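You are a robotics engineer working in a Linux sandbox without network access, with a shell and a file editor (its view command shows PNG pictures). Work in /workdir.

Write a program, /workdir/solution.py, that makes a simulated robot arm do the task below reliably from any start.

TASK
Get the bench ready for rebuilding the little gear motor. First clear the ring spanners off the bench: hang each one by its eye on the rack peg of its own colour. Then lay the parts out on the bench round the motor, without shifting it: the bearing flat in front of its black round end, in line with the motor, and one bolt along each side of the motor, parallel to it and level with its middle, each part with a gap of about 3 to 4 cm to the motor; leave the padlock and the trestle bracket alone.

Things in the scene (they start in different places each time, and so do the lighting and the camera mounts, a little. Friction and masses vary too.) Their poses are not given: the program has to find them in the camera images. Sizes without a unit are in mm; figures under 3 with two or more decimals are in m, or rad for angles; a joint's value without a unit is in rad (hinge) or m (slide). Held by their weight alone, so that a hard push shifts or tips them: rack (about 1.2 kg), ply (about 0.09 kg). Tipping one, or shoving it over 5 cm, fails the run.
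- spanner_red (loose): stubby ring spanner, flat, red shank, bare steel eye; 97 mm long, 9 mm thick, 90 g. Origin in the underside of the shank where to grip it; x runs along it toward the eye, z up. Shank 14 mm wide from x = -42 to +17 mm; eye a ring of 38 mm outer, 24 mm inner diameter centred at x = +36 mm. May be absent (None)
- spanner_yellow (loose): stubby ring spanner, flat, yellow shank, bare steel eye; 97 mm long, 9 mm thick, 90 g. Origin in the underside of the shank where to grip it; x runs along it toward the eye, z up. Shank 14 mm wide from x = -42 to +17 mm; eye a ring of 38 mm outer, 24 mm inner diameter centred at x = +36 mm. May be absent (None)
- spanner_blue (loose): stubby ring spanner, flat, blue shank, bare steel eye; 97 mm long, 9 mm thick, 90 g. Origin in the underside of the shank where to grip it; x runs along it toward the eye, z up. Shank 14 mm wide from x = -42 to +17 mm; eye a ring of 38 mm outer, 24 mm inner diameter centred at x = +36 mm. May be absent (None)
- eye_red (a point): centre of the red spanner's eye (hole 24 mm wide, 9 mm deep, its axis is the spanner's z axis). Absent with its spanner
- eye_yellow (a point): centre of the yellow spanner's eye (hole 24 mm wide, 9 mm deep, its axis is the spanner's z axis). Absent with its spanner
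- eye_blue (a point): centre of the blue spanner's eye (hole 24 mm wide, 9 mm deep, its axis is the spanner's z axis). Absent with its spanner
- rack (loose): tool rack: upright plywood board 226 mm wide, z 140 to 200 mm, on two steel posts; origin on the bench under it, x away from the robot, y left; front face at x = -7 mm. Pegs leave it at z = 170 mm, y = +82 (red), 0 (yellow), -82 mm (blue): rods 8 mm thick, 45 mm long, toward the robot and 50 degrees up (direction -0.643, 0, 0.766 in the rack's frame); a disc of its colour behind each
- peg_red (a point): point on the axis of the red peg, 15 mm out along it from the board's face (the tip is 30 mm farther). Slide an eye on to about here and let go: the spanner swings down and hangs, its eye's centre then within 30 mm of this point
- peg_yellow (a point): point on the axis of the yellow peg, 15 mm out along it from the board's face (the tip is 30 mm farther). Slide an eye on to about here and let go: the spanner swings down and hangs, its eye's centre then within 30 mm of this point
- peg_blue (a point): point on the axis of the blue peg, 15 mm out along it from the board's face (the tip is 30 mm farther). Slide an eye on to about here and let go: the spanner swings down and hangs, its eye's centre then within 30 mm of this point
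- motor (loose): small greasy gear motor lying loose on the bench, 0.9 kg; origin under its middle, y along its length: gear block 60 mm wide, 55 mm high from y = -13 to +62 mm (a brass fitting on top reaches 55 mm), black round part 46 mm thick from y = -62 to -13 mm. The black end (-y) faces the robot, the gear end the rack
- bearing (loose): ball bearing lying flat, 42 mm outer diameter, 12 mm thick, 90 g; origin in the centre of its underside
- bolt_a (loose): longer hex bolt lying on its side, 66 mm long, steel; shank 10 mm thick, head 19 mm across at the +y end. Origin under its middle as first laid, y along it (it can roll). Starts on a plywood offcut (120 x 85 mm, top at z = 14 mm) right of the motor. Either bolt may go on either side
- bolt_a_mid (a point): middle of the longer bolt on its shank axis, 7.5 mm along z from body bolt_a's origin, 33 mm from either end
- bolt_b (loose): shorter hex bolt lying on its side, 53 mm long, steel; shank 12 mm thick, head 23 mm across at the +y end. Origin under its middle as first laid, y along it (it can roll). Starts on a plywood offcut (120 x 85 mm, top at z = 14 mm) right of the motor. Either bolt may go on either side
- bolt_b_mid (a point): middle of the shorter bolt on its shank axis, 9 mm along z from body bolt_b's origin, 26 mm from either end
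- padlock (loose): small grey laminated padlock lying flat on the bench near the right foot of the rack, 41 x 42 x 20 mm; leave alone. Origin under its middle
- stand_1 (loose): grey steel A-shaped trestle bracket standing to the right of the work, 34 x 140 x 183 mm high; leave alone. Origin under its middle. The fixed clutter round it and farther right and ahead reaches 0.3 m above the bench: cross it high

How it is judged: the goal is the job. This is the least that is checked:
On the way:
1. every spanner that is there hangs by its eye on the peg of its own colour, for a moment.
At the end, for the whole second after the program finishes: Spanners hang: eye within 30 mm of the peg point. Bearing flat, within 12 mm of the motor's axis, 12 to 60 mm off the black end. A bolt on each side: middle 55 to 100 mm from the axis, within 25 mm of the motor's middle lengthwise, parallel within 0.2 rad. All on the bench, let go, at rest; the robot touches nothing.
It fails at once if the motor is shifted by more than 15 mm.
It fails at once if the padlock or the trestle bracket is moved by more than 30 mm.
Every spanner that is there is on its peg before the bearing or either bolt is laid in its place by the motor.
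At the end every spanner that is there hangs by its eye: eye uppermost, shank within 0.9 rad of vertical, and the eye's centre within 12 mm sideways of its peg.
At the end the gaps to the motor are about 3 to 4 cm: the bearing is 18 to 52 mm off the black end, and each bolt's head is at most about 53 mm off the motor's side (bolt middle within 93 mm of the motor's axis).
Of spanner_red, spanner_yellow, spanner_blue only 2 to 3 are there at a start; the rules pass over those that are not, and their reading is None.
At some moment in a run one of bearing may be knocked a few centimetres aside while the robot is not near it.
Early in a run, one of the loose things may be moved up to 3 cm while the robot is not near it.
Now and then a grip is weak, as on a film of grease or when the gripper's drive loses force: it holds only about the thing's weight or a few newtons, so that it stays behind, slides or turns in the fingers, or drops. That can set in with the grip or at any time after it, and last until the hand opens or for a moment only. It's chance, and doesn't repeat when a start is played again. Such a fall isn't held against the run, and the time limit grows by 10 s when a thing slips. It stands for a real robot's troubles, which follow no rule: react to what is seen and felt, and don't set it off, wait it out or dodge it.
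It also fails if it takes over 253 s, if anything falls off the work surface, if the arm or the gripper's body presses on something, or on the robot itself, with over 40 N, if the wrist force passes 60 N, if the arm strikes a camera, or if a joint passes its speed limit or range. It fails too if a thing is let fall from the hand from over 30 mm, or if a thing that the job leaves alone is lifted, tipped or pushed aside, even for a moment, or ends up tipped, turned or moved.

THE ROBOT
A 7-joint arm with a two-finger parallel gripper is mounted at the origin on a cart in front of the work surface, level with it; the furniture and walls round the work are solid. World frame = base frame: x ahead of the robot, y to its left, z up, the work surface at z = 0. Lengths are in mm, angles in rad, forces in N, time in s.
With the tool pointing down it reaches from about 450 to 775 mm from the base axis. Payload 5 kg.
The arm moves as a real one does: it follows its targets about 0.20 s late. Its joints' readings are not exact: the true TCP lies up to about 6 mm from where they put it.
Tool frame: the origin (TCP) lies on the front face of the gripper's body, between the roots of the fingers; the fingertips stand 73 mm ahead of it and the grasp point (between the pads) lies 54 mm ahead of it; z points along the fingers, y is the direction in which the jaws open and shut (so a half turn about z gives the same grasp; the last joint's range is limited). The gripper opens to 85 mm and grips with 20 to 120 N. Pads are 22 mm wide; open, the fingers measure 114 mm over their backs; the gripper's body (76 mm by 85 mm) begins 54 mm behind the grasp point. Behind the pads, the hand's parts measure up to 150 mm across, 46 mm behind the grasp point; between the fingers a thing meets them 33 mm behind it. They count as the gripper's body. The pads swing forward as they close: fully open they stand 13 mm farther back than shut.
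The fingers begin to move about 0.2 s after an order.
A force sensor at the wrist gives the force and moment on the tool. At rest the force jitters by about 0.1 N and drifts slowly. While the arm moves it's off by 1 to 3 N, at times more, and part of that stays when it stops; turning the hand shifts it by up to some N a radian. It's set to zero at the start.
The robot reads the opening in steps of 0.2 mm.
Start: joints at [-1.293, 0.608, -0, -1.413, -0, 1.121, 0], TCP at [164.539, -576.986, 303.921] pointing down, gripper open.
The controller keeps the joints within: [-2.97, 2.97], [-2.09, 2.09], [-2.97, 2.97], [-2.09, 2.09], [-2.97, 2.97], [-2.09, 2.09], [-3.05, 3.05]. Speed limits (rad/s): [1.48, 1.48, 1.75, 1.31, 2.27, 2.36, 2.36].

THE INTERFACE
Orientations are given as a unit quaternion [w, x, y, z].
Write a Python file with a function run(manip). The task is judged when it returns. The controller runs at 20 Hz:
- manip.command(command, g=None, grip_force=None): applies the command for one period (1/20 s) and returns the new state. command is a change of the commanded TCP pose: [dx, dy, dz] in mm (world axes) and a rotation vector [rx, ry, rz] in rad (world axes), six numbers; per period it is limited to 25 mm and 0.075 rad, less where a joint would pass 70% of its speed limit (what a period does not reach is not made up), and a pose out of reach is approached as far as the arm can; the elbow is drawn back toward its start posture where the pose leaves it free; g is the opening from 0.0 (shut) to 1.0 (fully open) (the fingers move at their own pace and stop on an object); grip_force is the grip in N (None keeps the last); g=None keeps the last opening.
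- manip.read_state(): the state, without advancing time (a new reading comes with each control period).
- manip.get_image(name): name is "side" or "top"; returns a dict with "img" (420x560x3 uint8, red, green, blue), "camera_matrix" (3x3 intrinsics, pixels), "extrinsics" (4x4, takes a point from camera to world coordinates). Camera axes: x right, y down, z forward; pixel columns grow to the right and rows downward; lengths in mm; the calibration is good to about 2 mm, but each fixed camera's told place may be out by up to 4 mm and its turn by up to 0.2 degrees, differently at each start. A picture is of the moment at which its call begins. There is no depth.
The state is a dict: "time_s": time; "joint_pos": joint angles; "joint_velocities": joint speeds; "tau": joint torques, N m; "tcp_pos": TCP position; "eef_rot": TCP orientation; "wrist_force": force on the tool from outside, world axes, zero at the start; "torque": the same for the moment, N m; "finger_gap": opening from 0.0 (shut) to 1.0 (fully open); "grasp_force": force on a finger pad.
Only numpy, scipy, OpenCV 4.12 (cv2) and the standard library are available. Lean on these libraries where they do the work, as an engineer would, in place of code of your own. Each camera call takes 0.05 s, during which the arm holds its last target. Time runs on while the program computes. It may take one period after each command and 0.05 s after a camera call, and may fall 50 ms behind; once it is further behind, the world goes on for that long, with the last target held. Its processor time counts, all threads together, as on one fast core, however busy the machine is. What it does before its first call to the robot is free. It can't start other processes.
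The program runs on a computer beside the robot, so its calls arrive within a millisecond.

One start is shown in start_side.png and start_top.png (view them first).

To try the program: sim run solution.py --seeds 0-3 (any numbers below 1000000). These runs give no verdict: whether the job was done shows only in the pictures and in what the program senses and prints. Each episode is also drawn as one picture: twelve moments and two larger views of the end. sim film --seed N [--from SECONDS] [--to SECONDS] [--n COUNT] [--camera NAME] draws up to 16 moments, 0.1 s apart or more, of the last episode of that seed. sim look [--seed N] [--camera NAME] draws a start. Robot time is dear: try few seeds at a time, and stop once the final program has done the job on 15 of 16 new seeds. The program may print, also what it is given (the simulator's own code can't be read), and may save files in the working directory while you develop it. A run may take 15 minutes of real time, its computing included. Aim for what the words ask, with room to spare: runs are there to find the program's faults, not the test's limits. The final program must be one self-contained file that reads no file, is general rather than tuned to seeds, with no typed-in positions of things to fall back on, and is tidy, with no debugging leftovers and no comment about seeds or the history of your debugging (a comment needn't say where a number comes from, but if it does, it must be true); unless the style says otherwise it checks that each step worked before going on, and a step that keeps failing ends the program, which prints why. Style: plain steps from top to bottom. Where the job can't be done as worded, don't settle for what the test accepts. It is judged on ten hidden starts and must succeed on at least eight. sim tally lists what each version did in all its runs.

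View /workdir/start_side.png

View /workdir/start_top.png

```bash
cd /workdir; ls -la; sim --help; sim run --help; sim look --help; sim film --help; nproc; python3 -V
```

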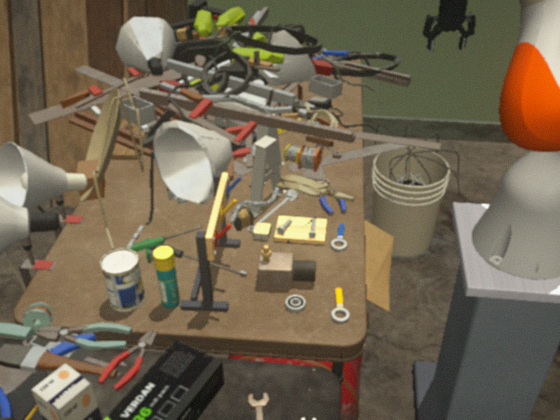

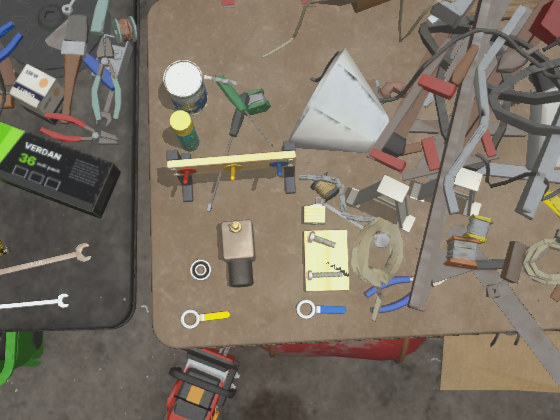

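```text
total 732
drwxr-xr-x  3 agent agent   4096 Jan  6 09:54 .
drwxr-xr-x 23 root  root    4096 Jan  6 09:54 ..
drwxr-xr-x  2 agent agent   4096 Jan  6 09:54 pics
-rw-r--r--  1 agent agent 415218 Jan  1  1970 start_side.png
-rw-r--r--  1 agent agent 317618 Jan  1  1970 start_top.png
usage: sim [-h] {run,look,film,tally} ...

positional arguments:
  {run,look,film,tally}

options:
  -h, --help            show this help message and exit
usage: sim run [-h] [--seeds SEEDS] [--film] program

positional arguments:
  program

options:
  -h, --help     show this help message and exit
  --seeds SEEDS
  --film
usage: sim look [-h] [--seed SEED] [--camera CAMERA]

options:
  -h, --help       show this help message and exit
  --seed SEED
  --camera CAMERA
usage: sim film [-h] [--seed SEED] [--from START] [--to STOP] [--n N]
                [--camera CAMERA]

options:
  -h, --help       show this help message and exit
  --seed SEED
  --from START
  --to STOP
  --n N
  --camera CAMERA
4
Python 3.13.15
```

```bash
cd /workdir; mkdir -p data; cat > probe.py <<'E'
import numpy as np, pickle, time, os
def run(manip):
    s=manip.read_state(); print(s)
    d={n:[manip.get_image(n) for _ in range(4)] for n in ('top','side')}
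    for n in d: print(n,d[n][0]['camera_matrix'],d[n][0]['extrinsics'], d[n][0].keys())
    k=len(os.listdir('/workdir/data'))
    pickle.dump(d,open('/workdir/data/s%d_%d.pkl'%(time.time()*1000%1e9,os.getpid()),'wb'))
E
time sim run probe.py --seeds 0-0; ls data pics; sim tally; python3 -c "import cv2,scipy,matplotlib"
```

```text
seed 0: ran (1.7 s)
  peaks (forces smoothed over 0.04 s; joint_speed as a share of its limit): {'wrist_N': 0.04, 'joint_speed': 0.0}
  printed:
    {'time_s': 0.0, 'joint_pos': array([-1.29300147e+00,  6.07799460e-01,  2.92716154e-06, -1.41319908e+00,
            4.76106268e-08,  1.12059617e+00,  2.72770328e-06]), 'joint_velocities': array([-0.00192085, -0.00116053, -0.00167534, -0.00023332,  0.00065542,
            0.0028861 ,  0.0003399 ]), 'tau': array([-1.79984075e-02, -5.83746402e+01, -4.87704170e-01,  2.38207604e+01,
           -6.32053627e-01,  5.07683340e-03,  1.82514974e-02]), 'tcp_pos': array([ 164.54000604, -576.9868799 ,  303.92174895]), 'eef_rot': array([-1.30454443e-06,  7.98196524e-01, -6.02397136e-01, -3.05539887e-07]), 'wrist_force': array([0., 0., 0.]), 'torque': array([-0.00140202, -0.00090688, -0.00210886]), 'grasp_force': 0.0, 'finger_gap': 1.0008899297423888}
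    top [[731.87328006   0.         279.66595837]
     [  0.         731.87328006 227.62261244]
     [  0.           0.           1.        ]] [[ 4.02088030e-03 -9.84766562e-01  1.73835124e-01  3.38008555e+02]
     [-9.99988952e-01 -4.38294240e-03 -1.69896188e-03  1.08601094e+02]
     [ 2.43499018e-03 -1.73826372e-01 -9.84773305e-01  1.42130113e+03]
     [ 0.00000000e+00  0.00000000e+00  0.00000000e+00  1.00000000e+00]] dict_keys(['img', 'camera_matrix', 'extrinsics'])
    side [[609.17567061   0.         290.13254444]
     [  0.         609.17567061 209.62312823]
     [  0.           0.           1.        ]] [[-9.93880028e-01 -5.45362639e-02  9.60639648e-02  4.20177515e+02]
     [-1.09799893e-01  5.83000138e-01 -8.05018523e-01  1.14785589e+03]
     [-1.21026022e-02 -8.10639645e-01 -5.85420270e-01  9.07384641e+02]
     [ 0.00000000e+00  0.00000000e+00  0.00000000e+00  1.00000000e+00]] dict_keys(['img', 'camera_matrix', 'extrinsics'])
1 run
data:
s229295962_859.pkl

pics:
version 1, probe.py: 1 runs, on seeds 0; peak wrist force 0 N, highest fall 0 mm, largest shift of a thing to be left alone 0 mm
The program as it stands hasn't run.

real	0m6.490s
user	0m0.019s
sys	0m0.004s
Traceback (most recent call last):
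  File "<string>", line 1, in <module>
    import cv2,scipy,matplotlib
ModuleNotFoundError: No module named 'matplotlib'
```

```bash
cd /workdir; mv data/s*.pkl /tmp/; cat > probe.py <<'E'
import numpy as np, pickle, time, os
def run(manip):
    d={n:[manip.get_image(n) for _ in range(4)] for n in ('top','side')}
    k=len(os.listdir('/workdir/data'))
    fn='/workdir/data/s%d_%d.pkl'%(time.time()*1000%1e9,os.getpid())
    print(fn)
    pickle.dump(d,open(fn,'wb'))
E
time sim run probe.py --seeds 0-15 > probe.log; grep -E "seed|pkl" probe.log | paste - - | awk '{print $2,$NF}' | tr -d : | while read s f; do mv $f data/seed$s.pkl; done; ls data pics; sim look --seed 1; sim look --seed 1 --camera foo
```

```text
data:
seed0.pkl
seed1.pkl
seed10.pkl
seed11.pkl
seed12.pkl
seed13.pkl
seed14.pkl
seed15.pkl
seed2.pkl
seed3.pkl
seed4.pkl
seed5.pkl
seed6.pkl
seed7.pkl
seed8.pkl
seed9.pkl

pics:
picture: /workdir/pics/look_1.png

real	0m25.911s
user	0m0.026s
sys	0m0.000s
refused: cameras: side, top
```

```bash
cd /workdir; cat > viz.py <<'E'
import numpy as np, cv2, pickle
def load(s): return pickle.load(open(f'/workdir/data/seed{s}.pkl','rb'))
def proj(c,P):
    T=np.linalg.inv(c['extrinsics']); p=P@T[:3,:3].T+T[:3,3]; p=p@c['camera_matrix'].T; return p[...,:2]/p[...,2:]
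def ortho(c,img,z=0,x0=400,x1=850,y0=-150,y1=380,r=1.0):
    X,Y=np.meshgrid(np.arange(x1,x0,-r),np.arange(y1,y0,-r),indexing='ij')
    uv=proj(c,np.stack([X,Y,np.full_like(X,z)],-1).astype(float)).astype(np.float32)
    return cv2.remap(img,uv[...,0],uv[...,1],cv2.INTER_CUBIC)
def avg(d,n): return np.mean([c['img'] for c in d[n]],0).astype(np.uint8)
def save(f,im): cv2.imwrite('/workdir/pics/'+f,im[...,::-1])
if __name__=='__main__':
  for k in range(2):
    ims=[ortho(load(s)['top'][0],avg(load(s),'top')) for s in range(8*k,8*k+8)]
    save(f'o{k}.png',np.vstack([np.hstack(ims[:4]),np.hstack(ims[4:])]))
  d=load(0)
  save('z.png',np.hstack([cv2.resize(avg(d,'top')[130:350,150:400],None,fx=4,fy=4,interpolation=cv2.INTER_CUBIC),cv2.resize(avg(d,'side')[130:350,150:400],None,fx=4,fy=4,interpolation=cv2.INTER_CUBIC)]))
  for s in range(16):
    d=load(s); print(s,[ (d[n][0]['extrinsics'][:3,3].round(),d[n][0]['camera_matrix'][0,0].round(),np.std(d[n][0]['img']*1.-d[n][1]['img']).round(1)) for n in d])
E
python3 viz.py
```

View /workdir/pics/o0.png

View /workdir/pics/o1.png

View /workdir/pics/z.png

View /workdir/pics/look_1.png

```text
0 [(array([ 338.,  109., 1421.]), np.float64(732.0), np.float64(0.7)), (array([ 420., 1148.,  907.]), np.float64(609.0), np.float64(4.1))]
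1 [(array([ 340.,   97., 1418.]), np.float64(732.0), np.float64(0.7)), (array([ 438., 1153.,  930.]), np.float64(609.0), np.float64(4.1))]
2 [(array([ 325.,   91., 1445.]), np.float64(732.0), np.float64(0.7)), (array([ 442., 1147.,  925.]), np.float64(609.0), np.float64(4.0))]
3 [(array([ 340.,   90., 1440.]), np.float64(732.0), np.float64(0.7)), (array([ 420., 1143.,  921.]), np.float64(609.0), np.float64(4.2))]
4 [(array([ 342.,   96., 1416.]), np.float64(732.0), np.float64(0.7)), (array([ 427., 1155.,  931.]), np.float64(609.0), np.float64(4.2))]
5 [(array([ 316.,   96., 1445.]), np.float64(732.0), np.float64(0.7)), (array([ 450., 1143.,  915.]), np.float64(609.0), np.float64(4.2))]
6 [(array([ 324.,   77., 1445.]), np.float64(732.0), np.float64(0.7)), (array([ 424., 1141.,  930.]), np.float64(609.0), np.float64(4.2))]
7 [(array([ 342.,  107., 1415.]), np.float64(732.0), np.float64(0.7)), (array([ 422., 1128.,  900.]), np.float64(609.0), np.float64(4.1))]
8 [(array([ 315.,  104., 1435.]), np.float64(732.0), np.float64(0.7)), (array([ 449., 1157.,  923.]), np.float64(609.0), np.float64(4.1))]
9 [(array([ 312.,   90., 1441.]), np.float64(732.0), np.float64(0.7)), (array([ 439., 1127.,  915.]), np.float64(609.0), np.float64(4.0))]
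10 [(array([ 328.,   94., 1448.]), np.float64(732.0), np.float64(0.6)), (array([ 435., 1166.,  906.]), np.float64(609.0), np.float64(4.1))]
11 [(array([ 318.,   95., 1416.]), np.float64(732.0), np.float64(0.7)), (array([ 425., 1145.,  910.]), np.float64(609.0), np.float64(4.0))]
12 [(array([ 321.,   88., 1448.]), np.float64(732.0), np.float64(0.7)), (array([ 444., 1135.,  926.]), np.float64(609.0), np.float64(4.1))]
13 [(array([ 340.,   81., 1423.]), np.float64(732.0), np.float64(0.6)), (array([ 447., 1130.,  910.]), np.float64(609.0), np.float64(4.1))]
14 [(array([ 316.,   90., 1415.]), np.float64(732.0), np.float64(0.7)), (array([ 453., 1162.,  911.]), np.float64(609.0), np.float64(4.2))]
15 [(array([ 318.,   81., 1414.]), np.float64(732.0), np.float64(0.6)), (array([ 453., 1130.,  925.]), np.float64(609.0), np.float64(4.3))]
```

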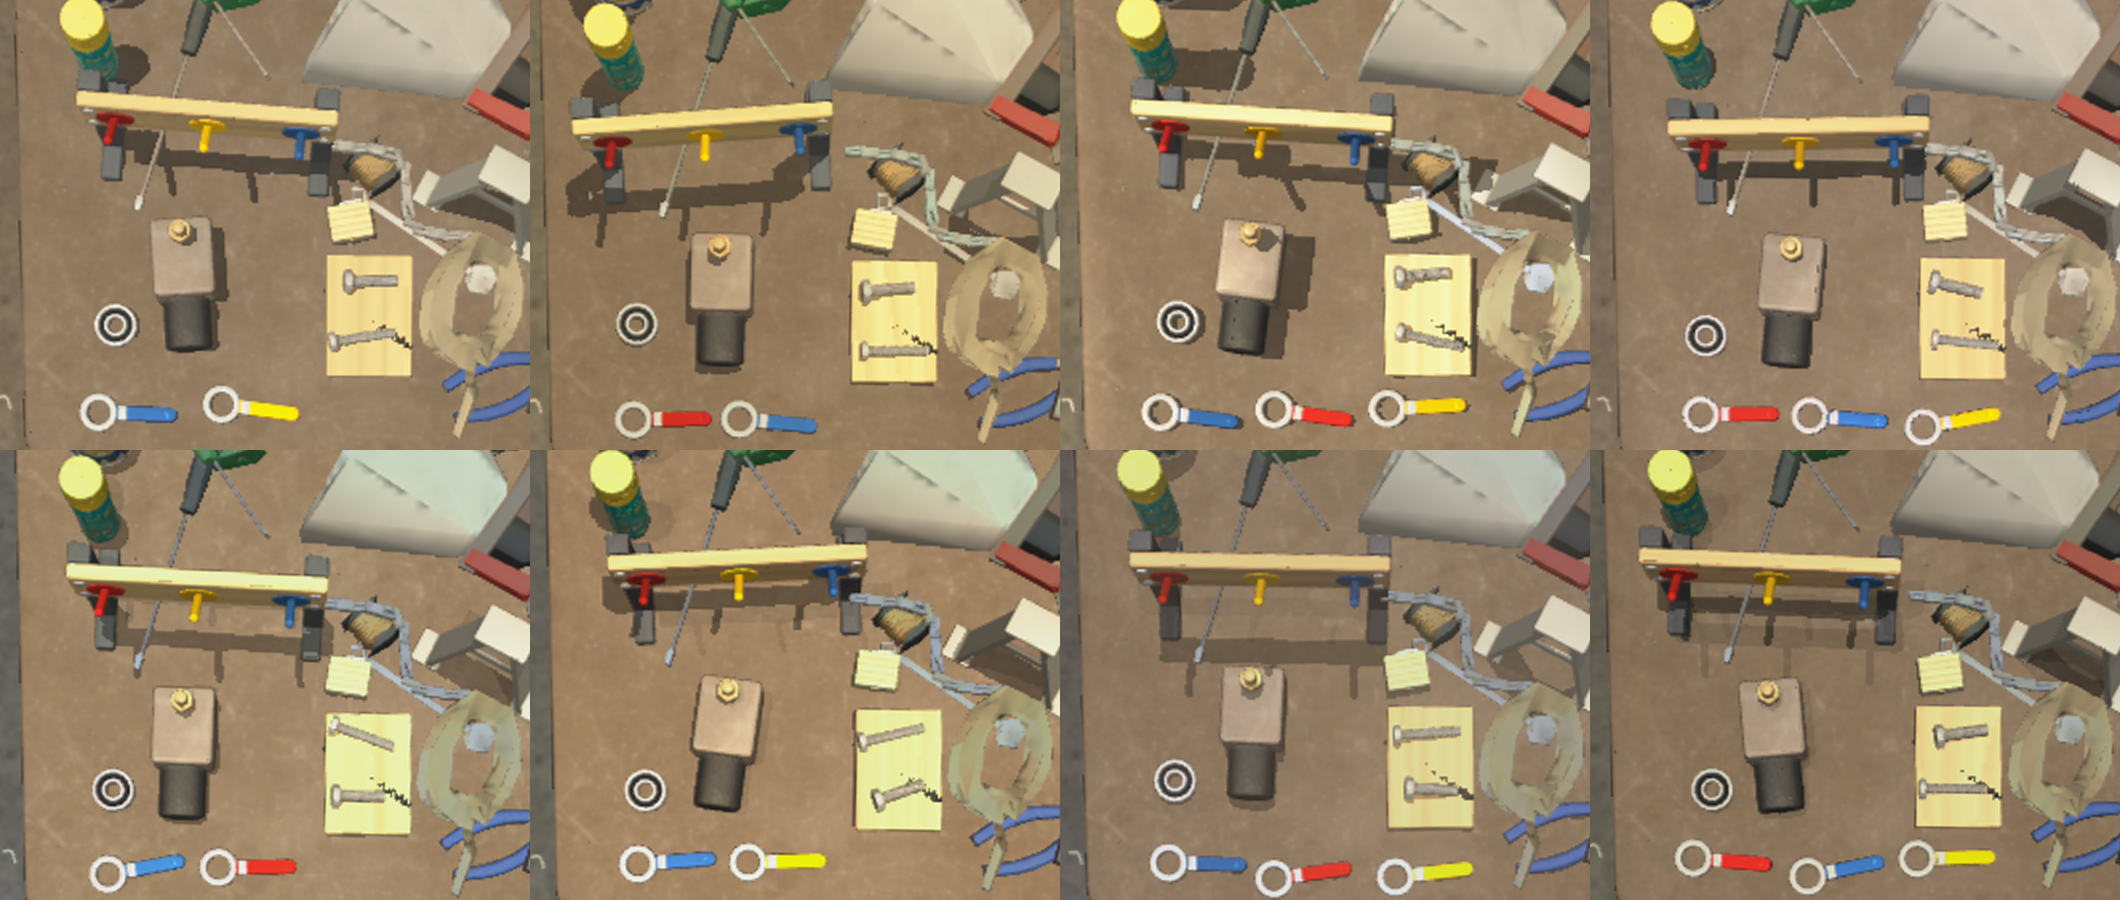

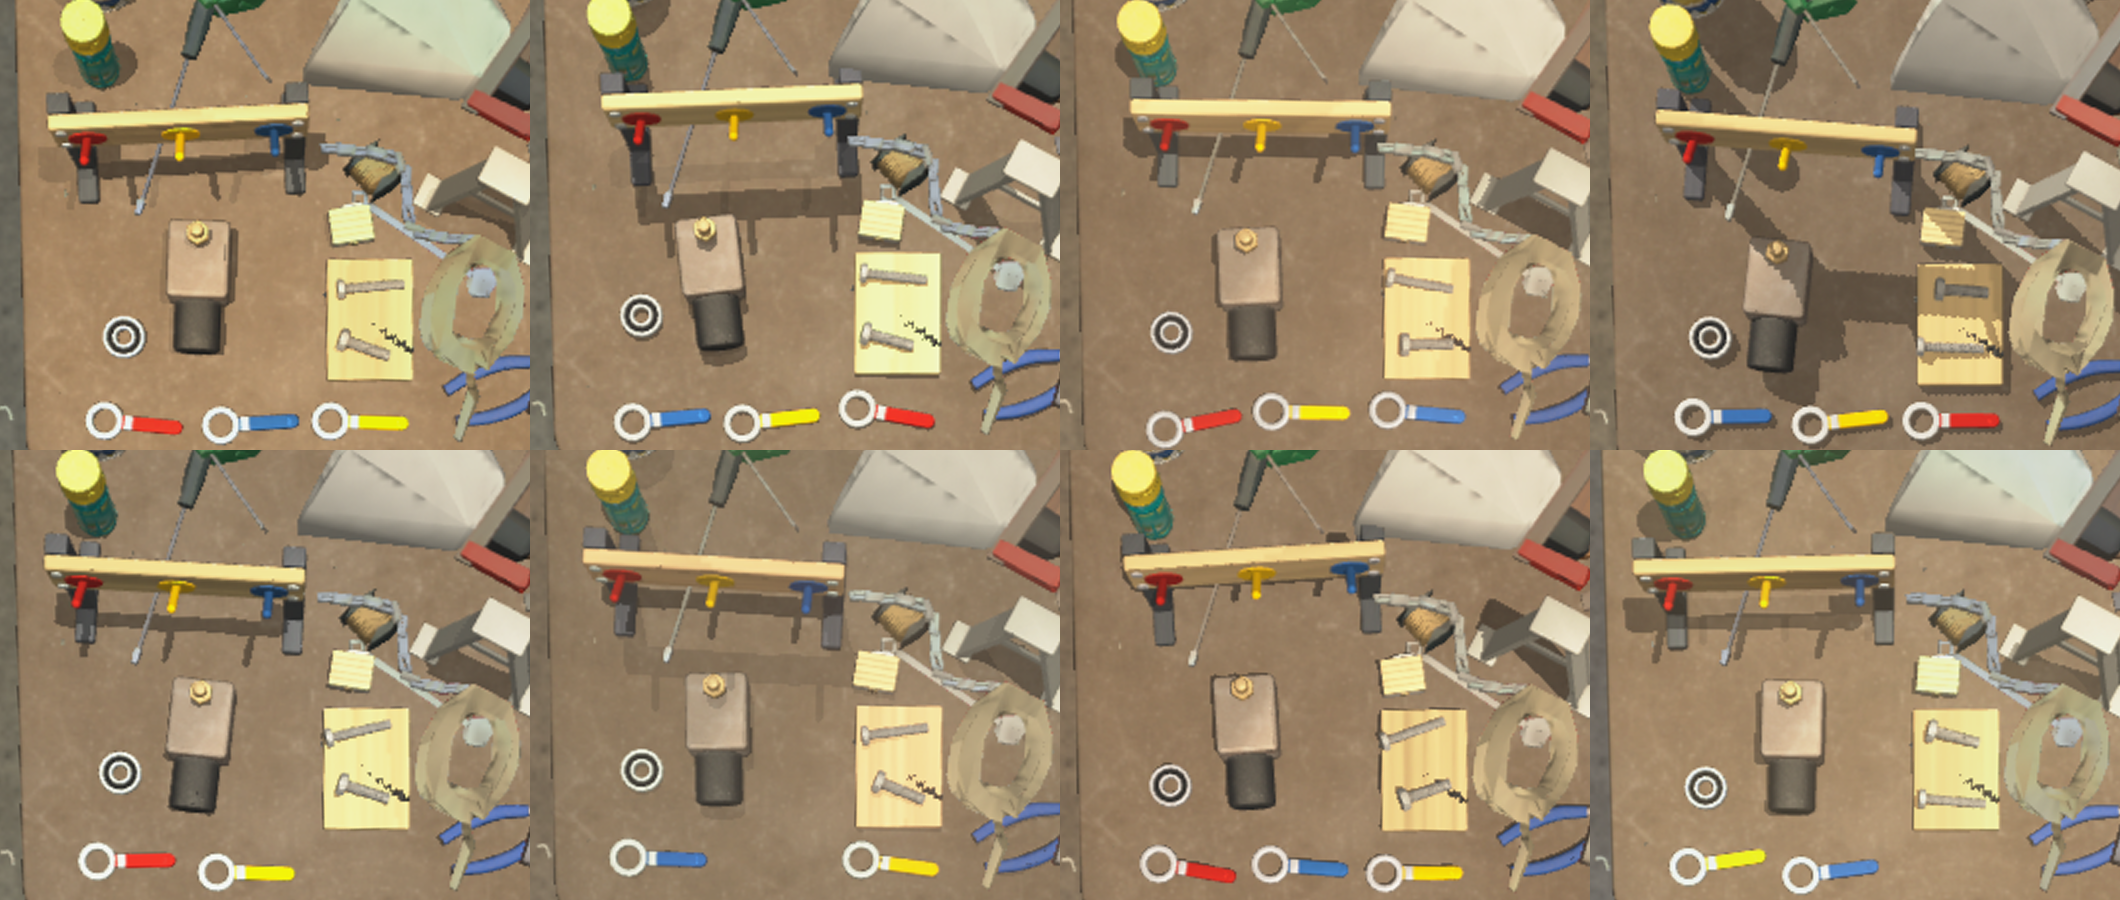

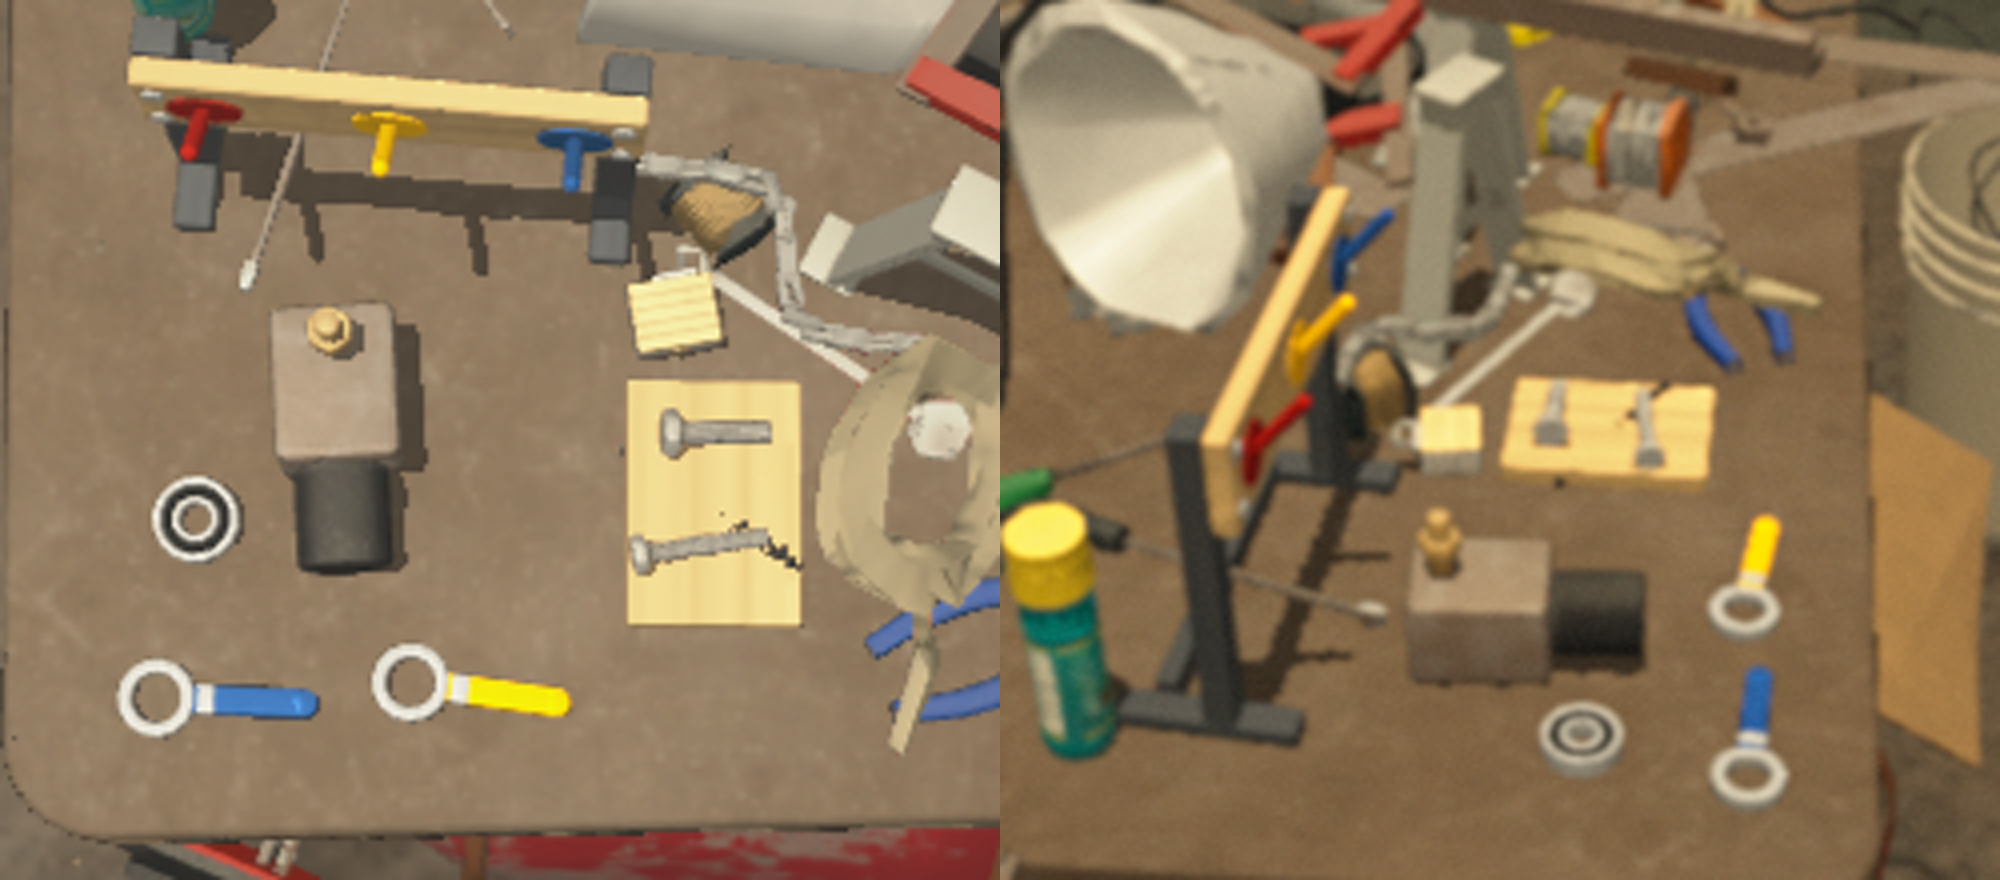

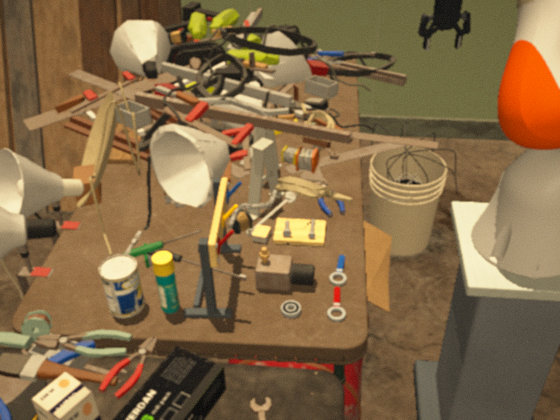

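```bash
cd /workdir; cat > f.py <<'E'
from viz import *
rows=[]
for s in (2,11,13):
    d=load(s); im=avg(d,'top'); o=ortho(d['top'][0],im,z=10,x0=370,x1=800,y0=-100,y1=380).astype(np.float32)+4
    R,G,B=o.transpose(2,0,1); S=R+G+B
    f=[(np.log(B/R)+0.7)*300,(np.minimum(R,G)-B)/S*600,(R-np.maximum(G,B))/S*500,(B-R)/S*700+100]
    rows.append(np.hstack(f))
cv2.imwrite('pics/f.png',np.clip(np.vstack(rows),0,255).astype(np.uint8))
d=load(2)
save('z.png',np.vstack([np.hstack([cv2.resize(avg(load(s),'top')[140:215,160:310],None,fx=7,fy=7,interpolation=cv2.INTER_NEAREST),cv2.resize(avg(load(s),'side')[180:255,170:300],None,fx=7,fy=7,interpolation=cv2.INTER_NEAREST)]) for s in (2,13)]))
q=np.array([-1.29300147,.60779946,0,-1.41319908,0,1.12059617,0])
print(420*np.sin(q[1])+400*np.sin(q[1]-q[3]), np.hypot(164.54,576.987), 360+420*np.cos(q[1])+400*np.cos(q[1]-q[3])-303.92)
E
python3 f.py
```

View /workdir/pics/f.png

View /workdir/pics/z.png

```text
599.9898619083176 599.9895080490991 226.80175002366758
```

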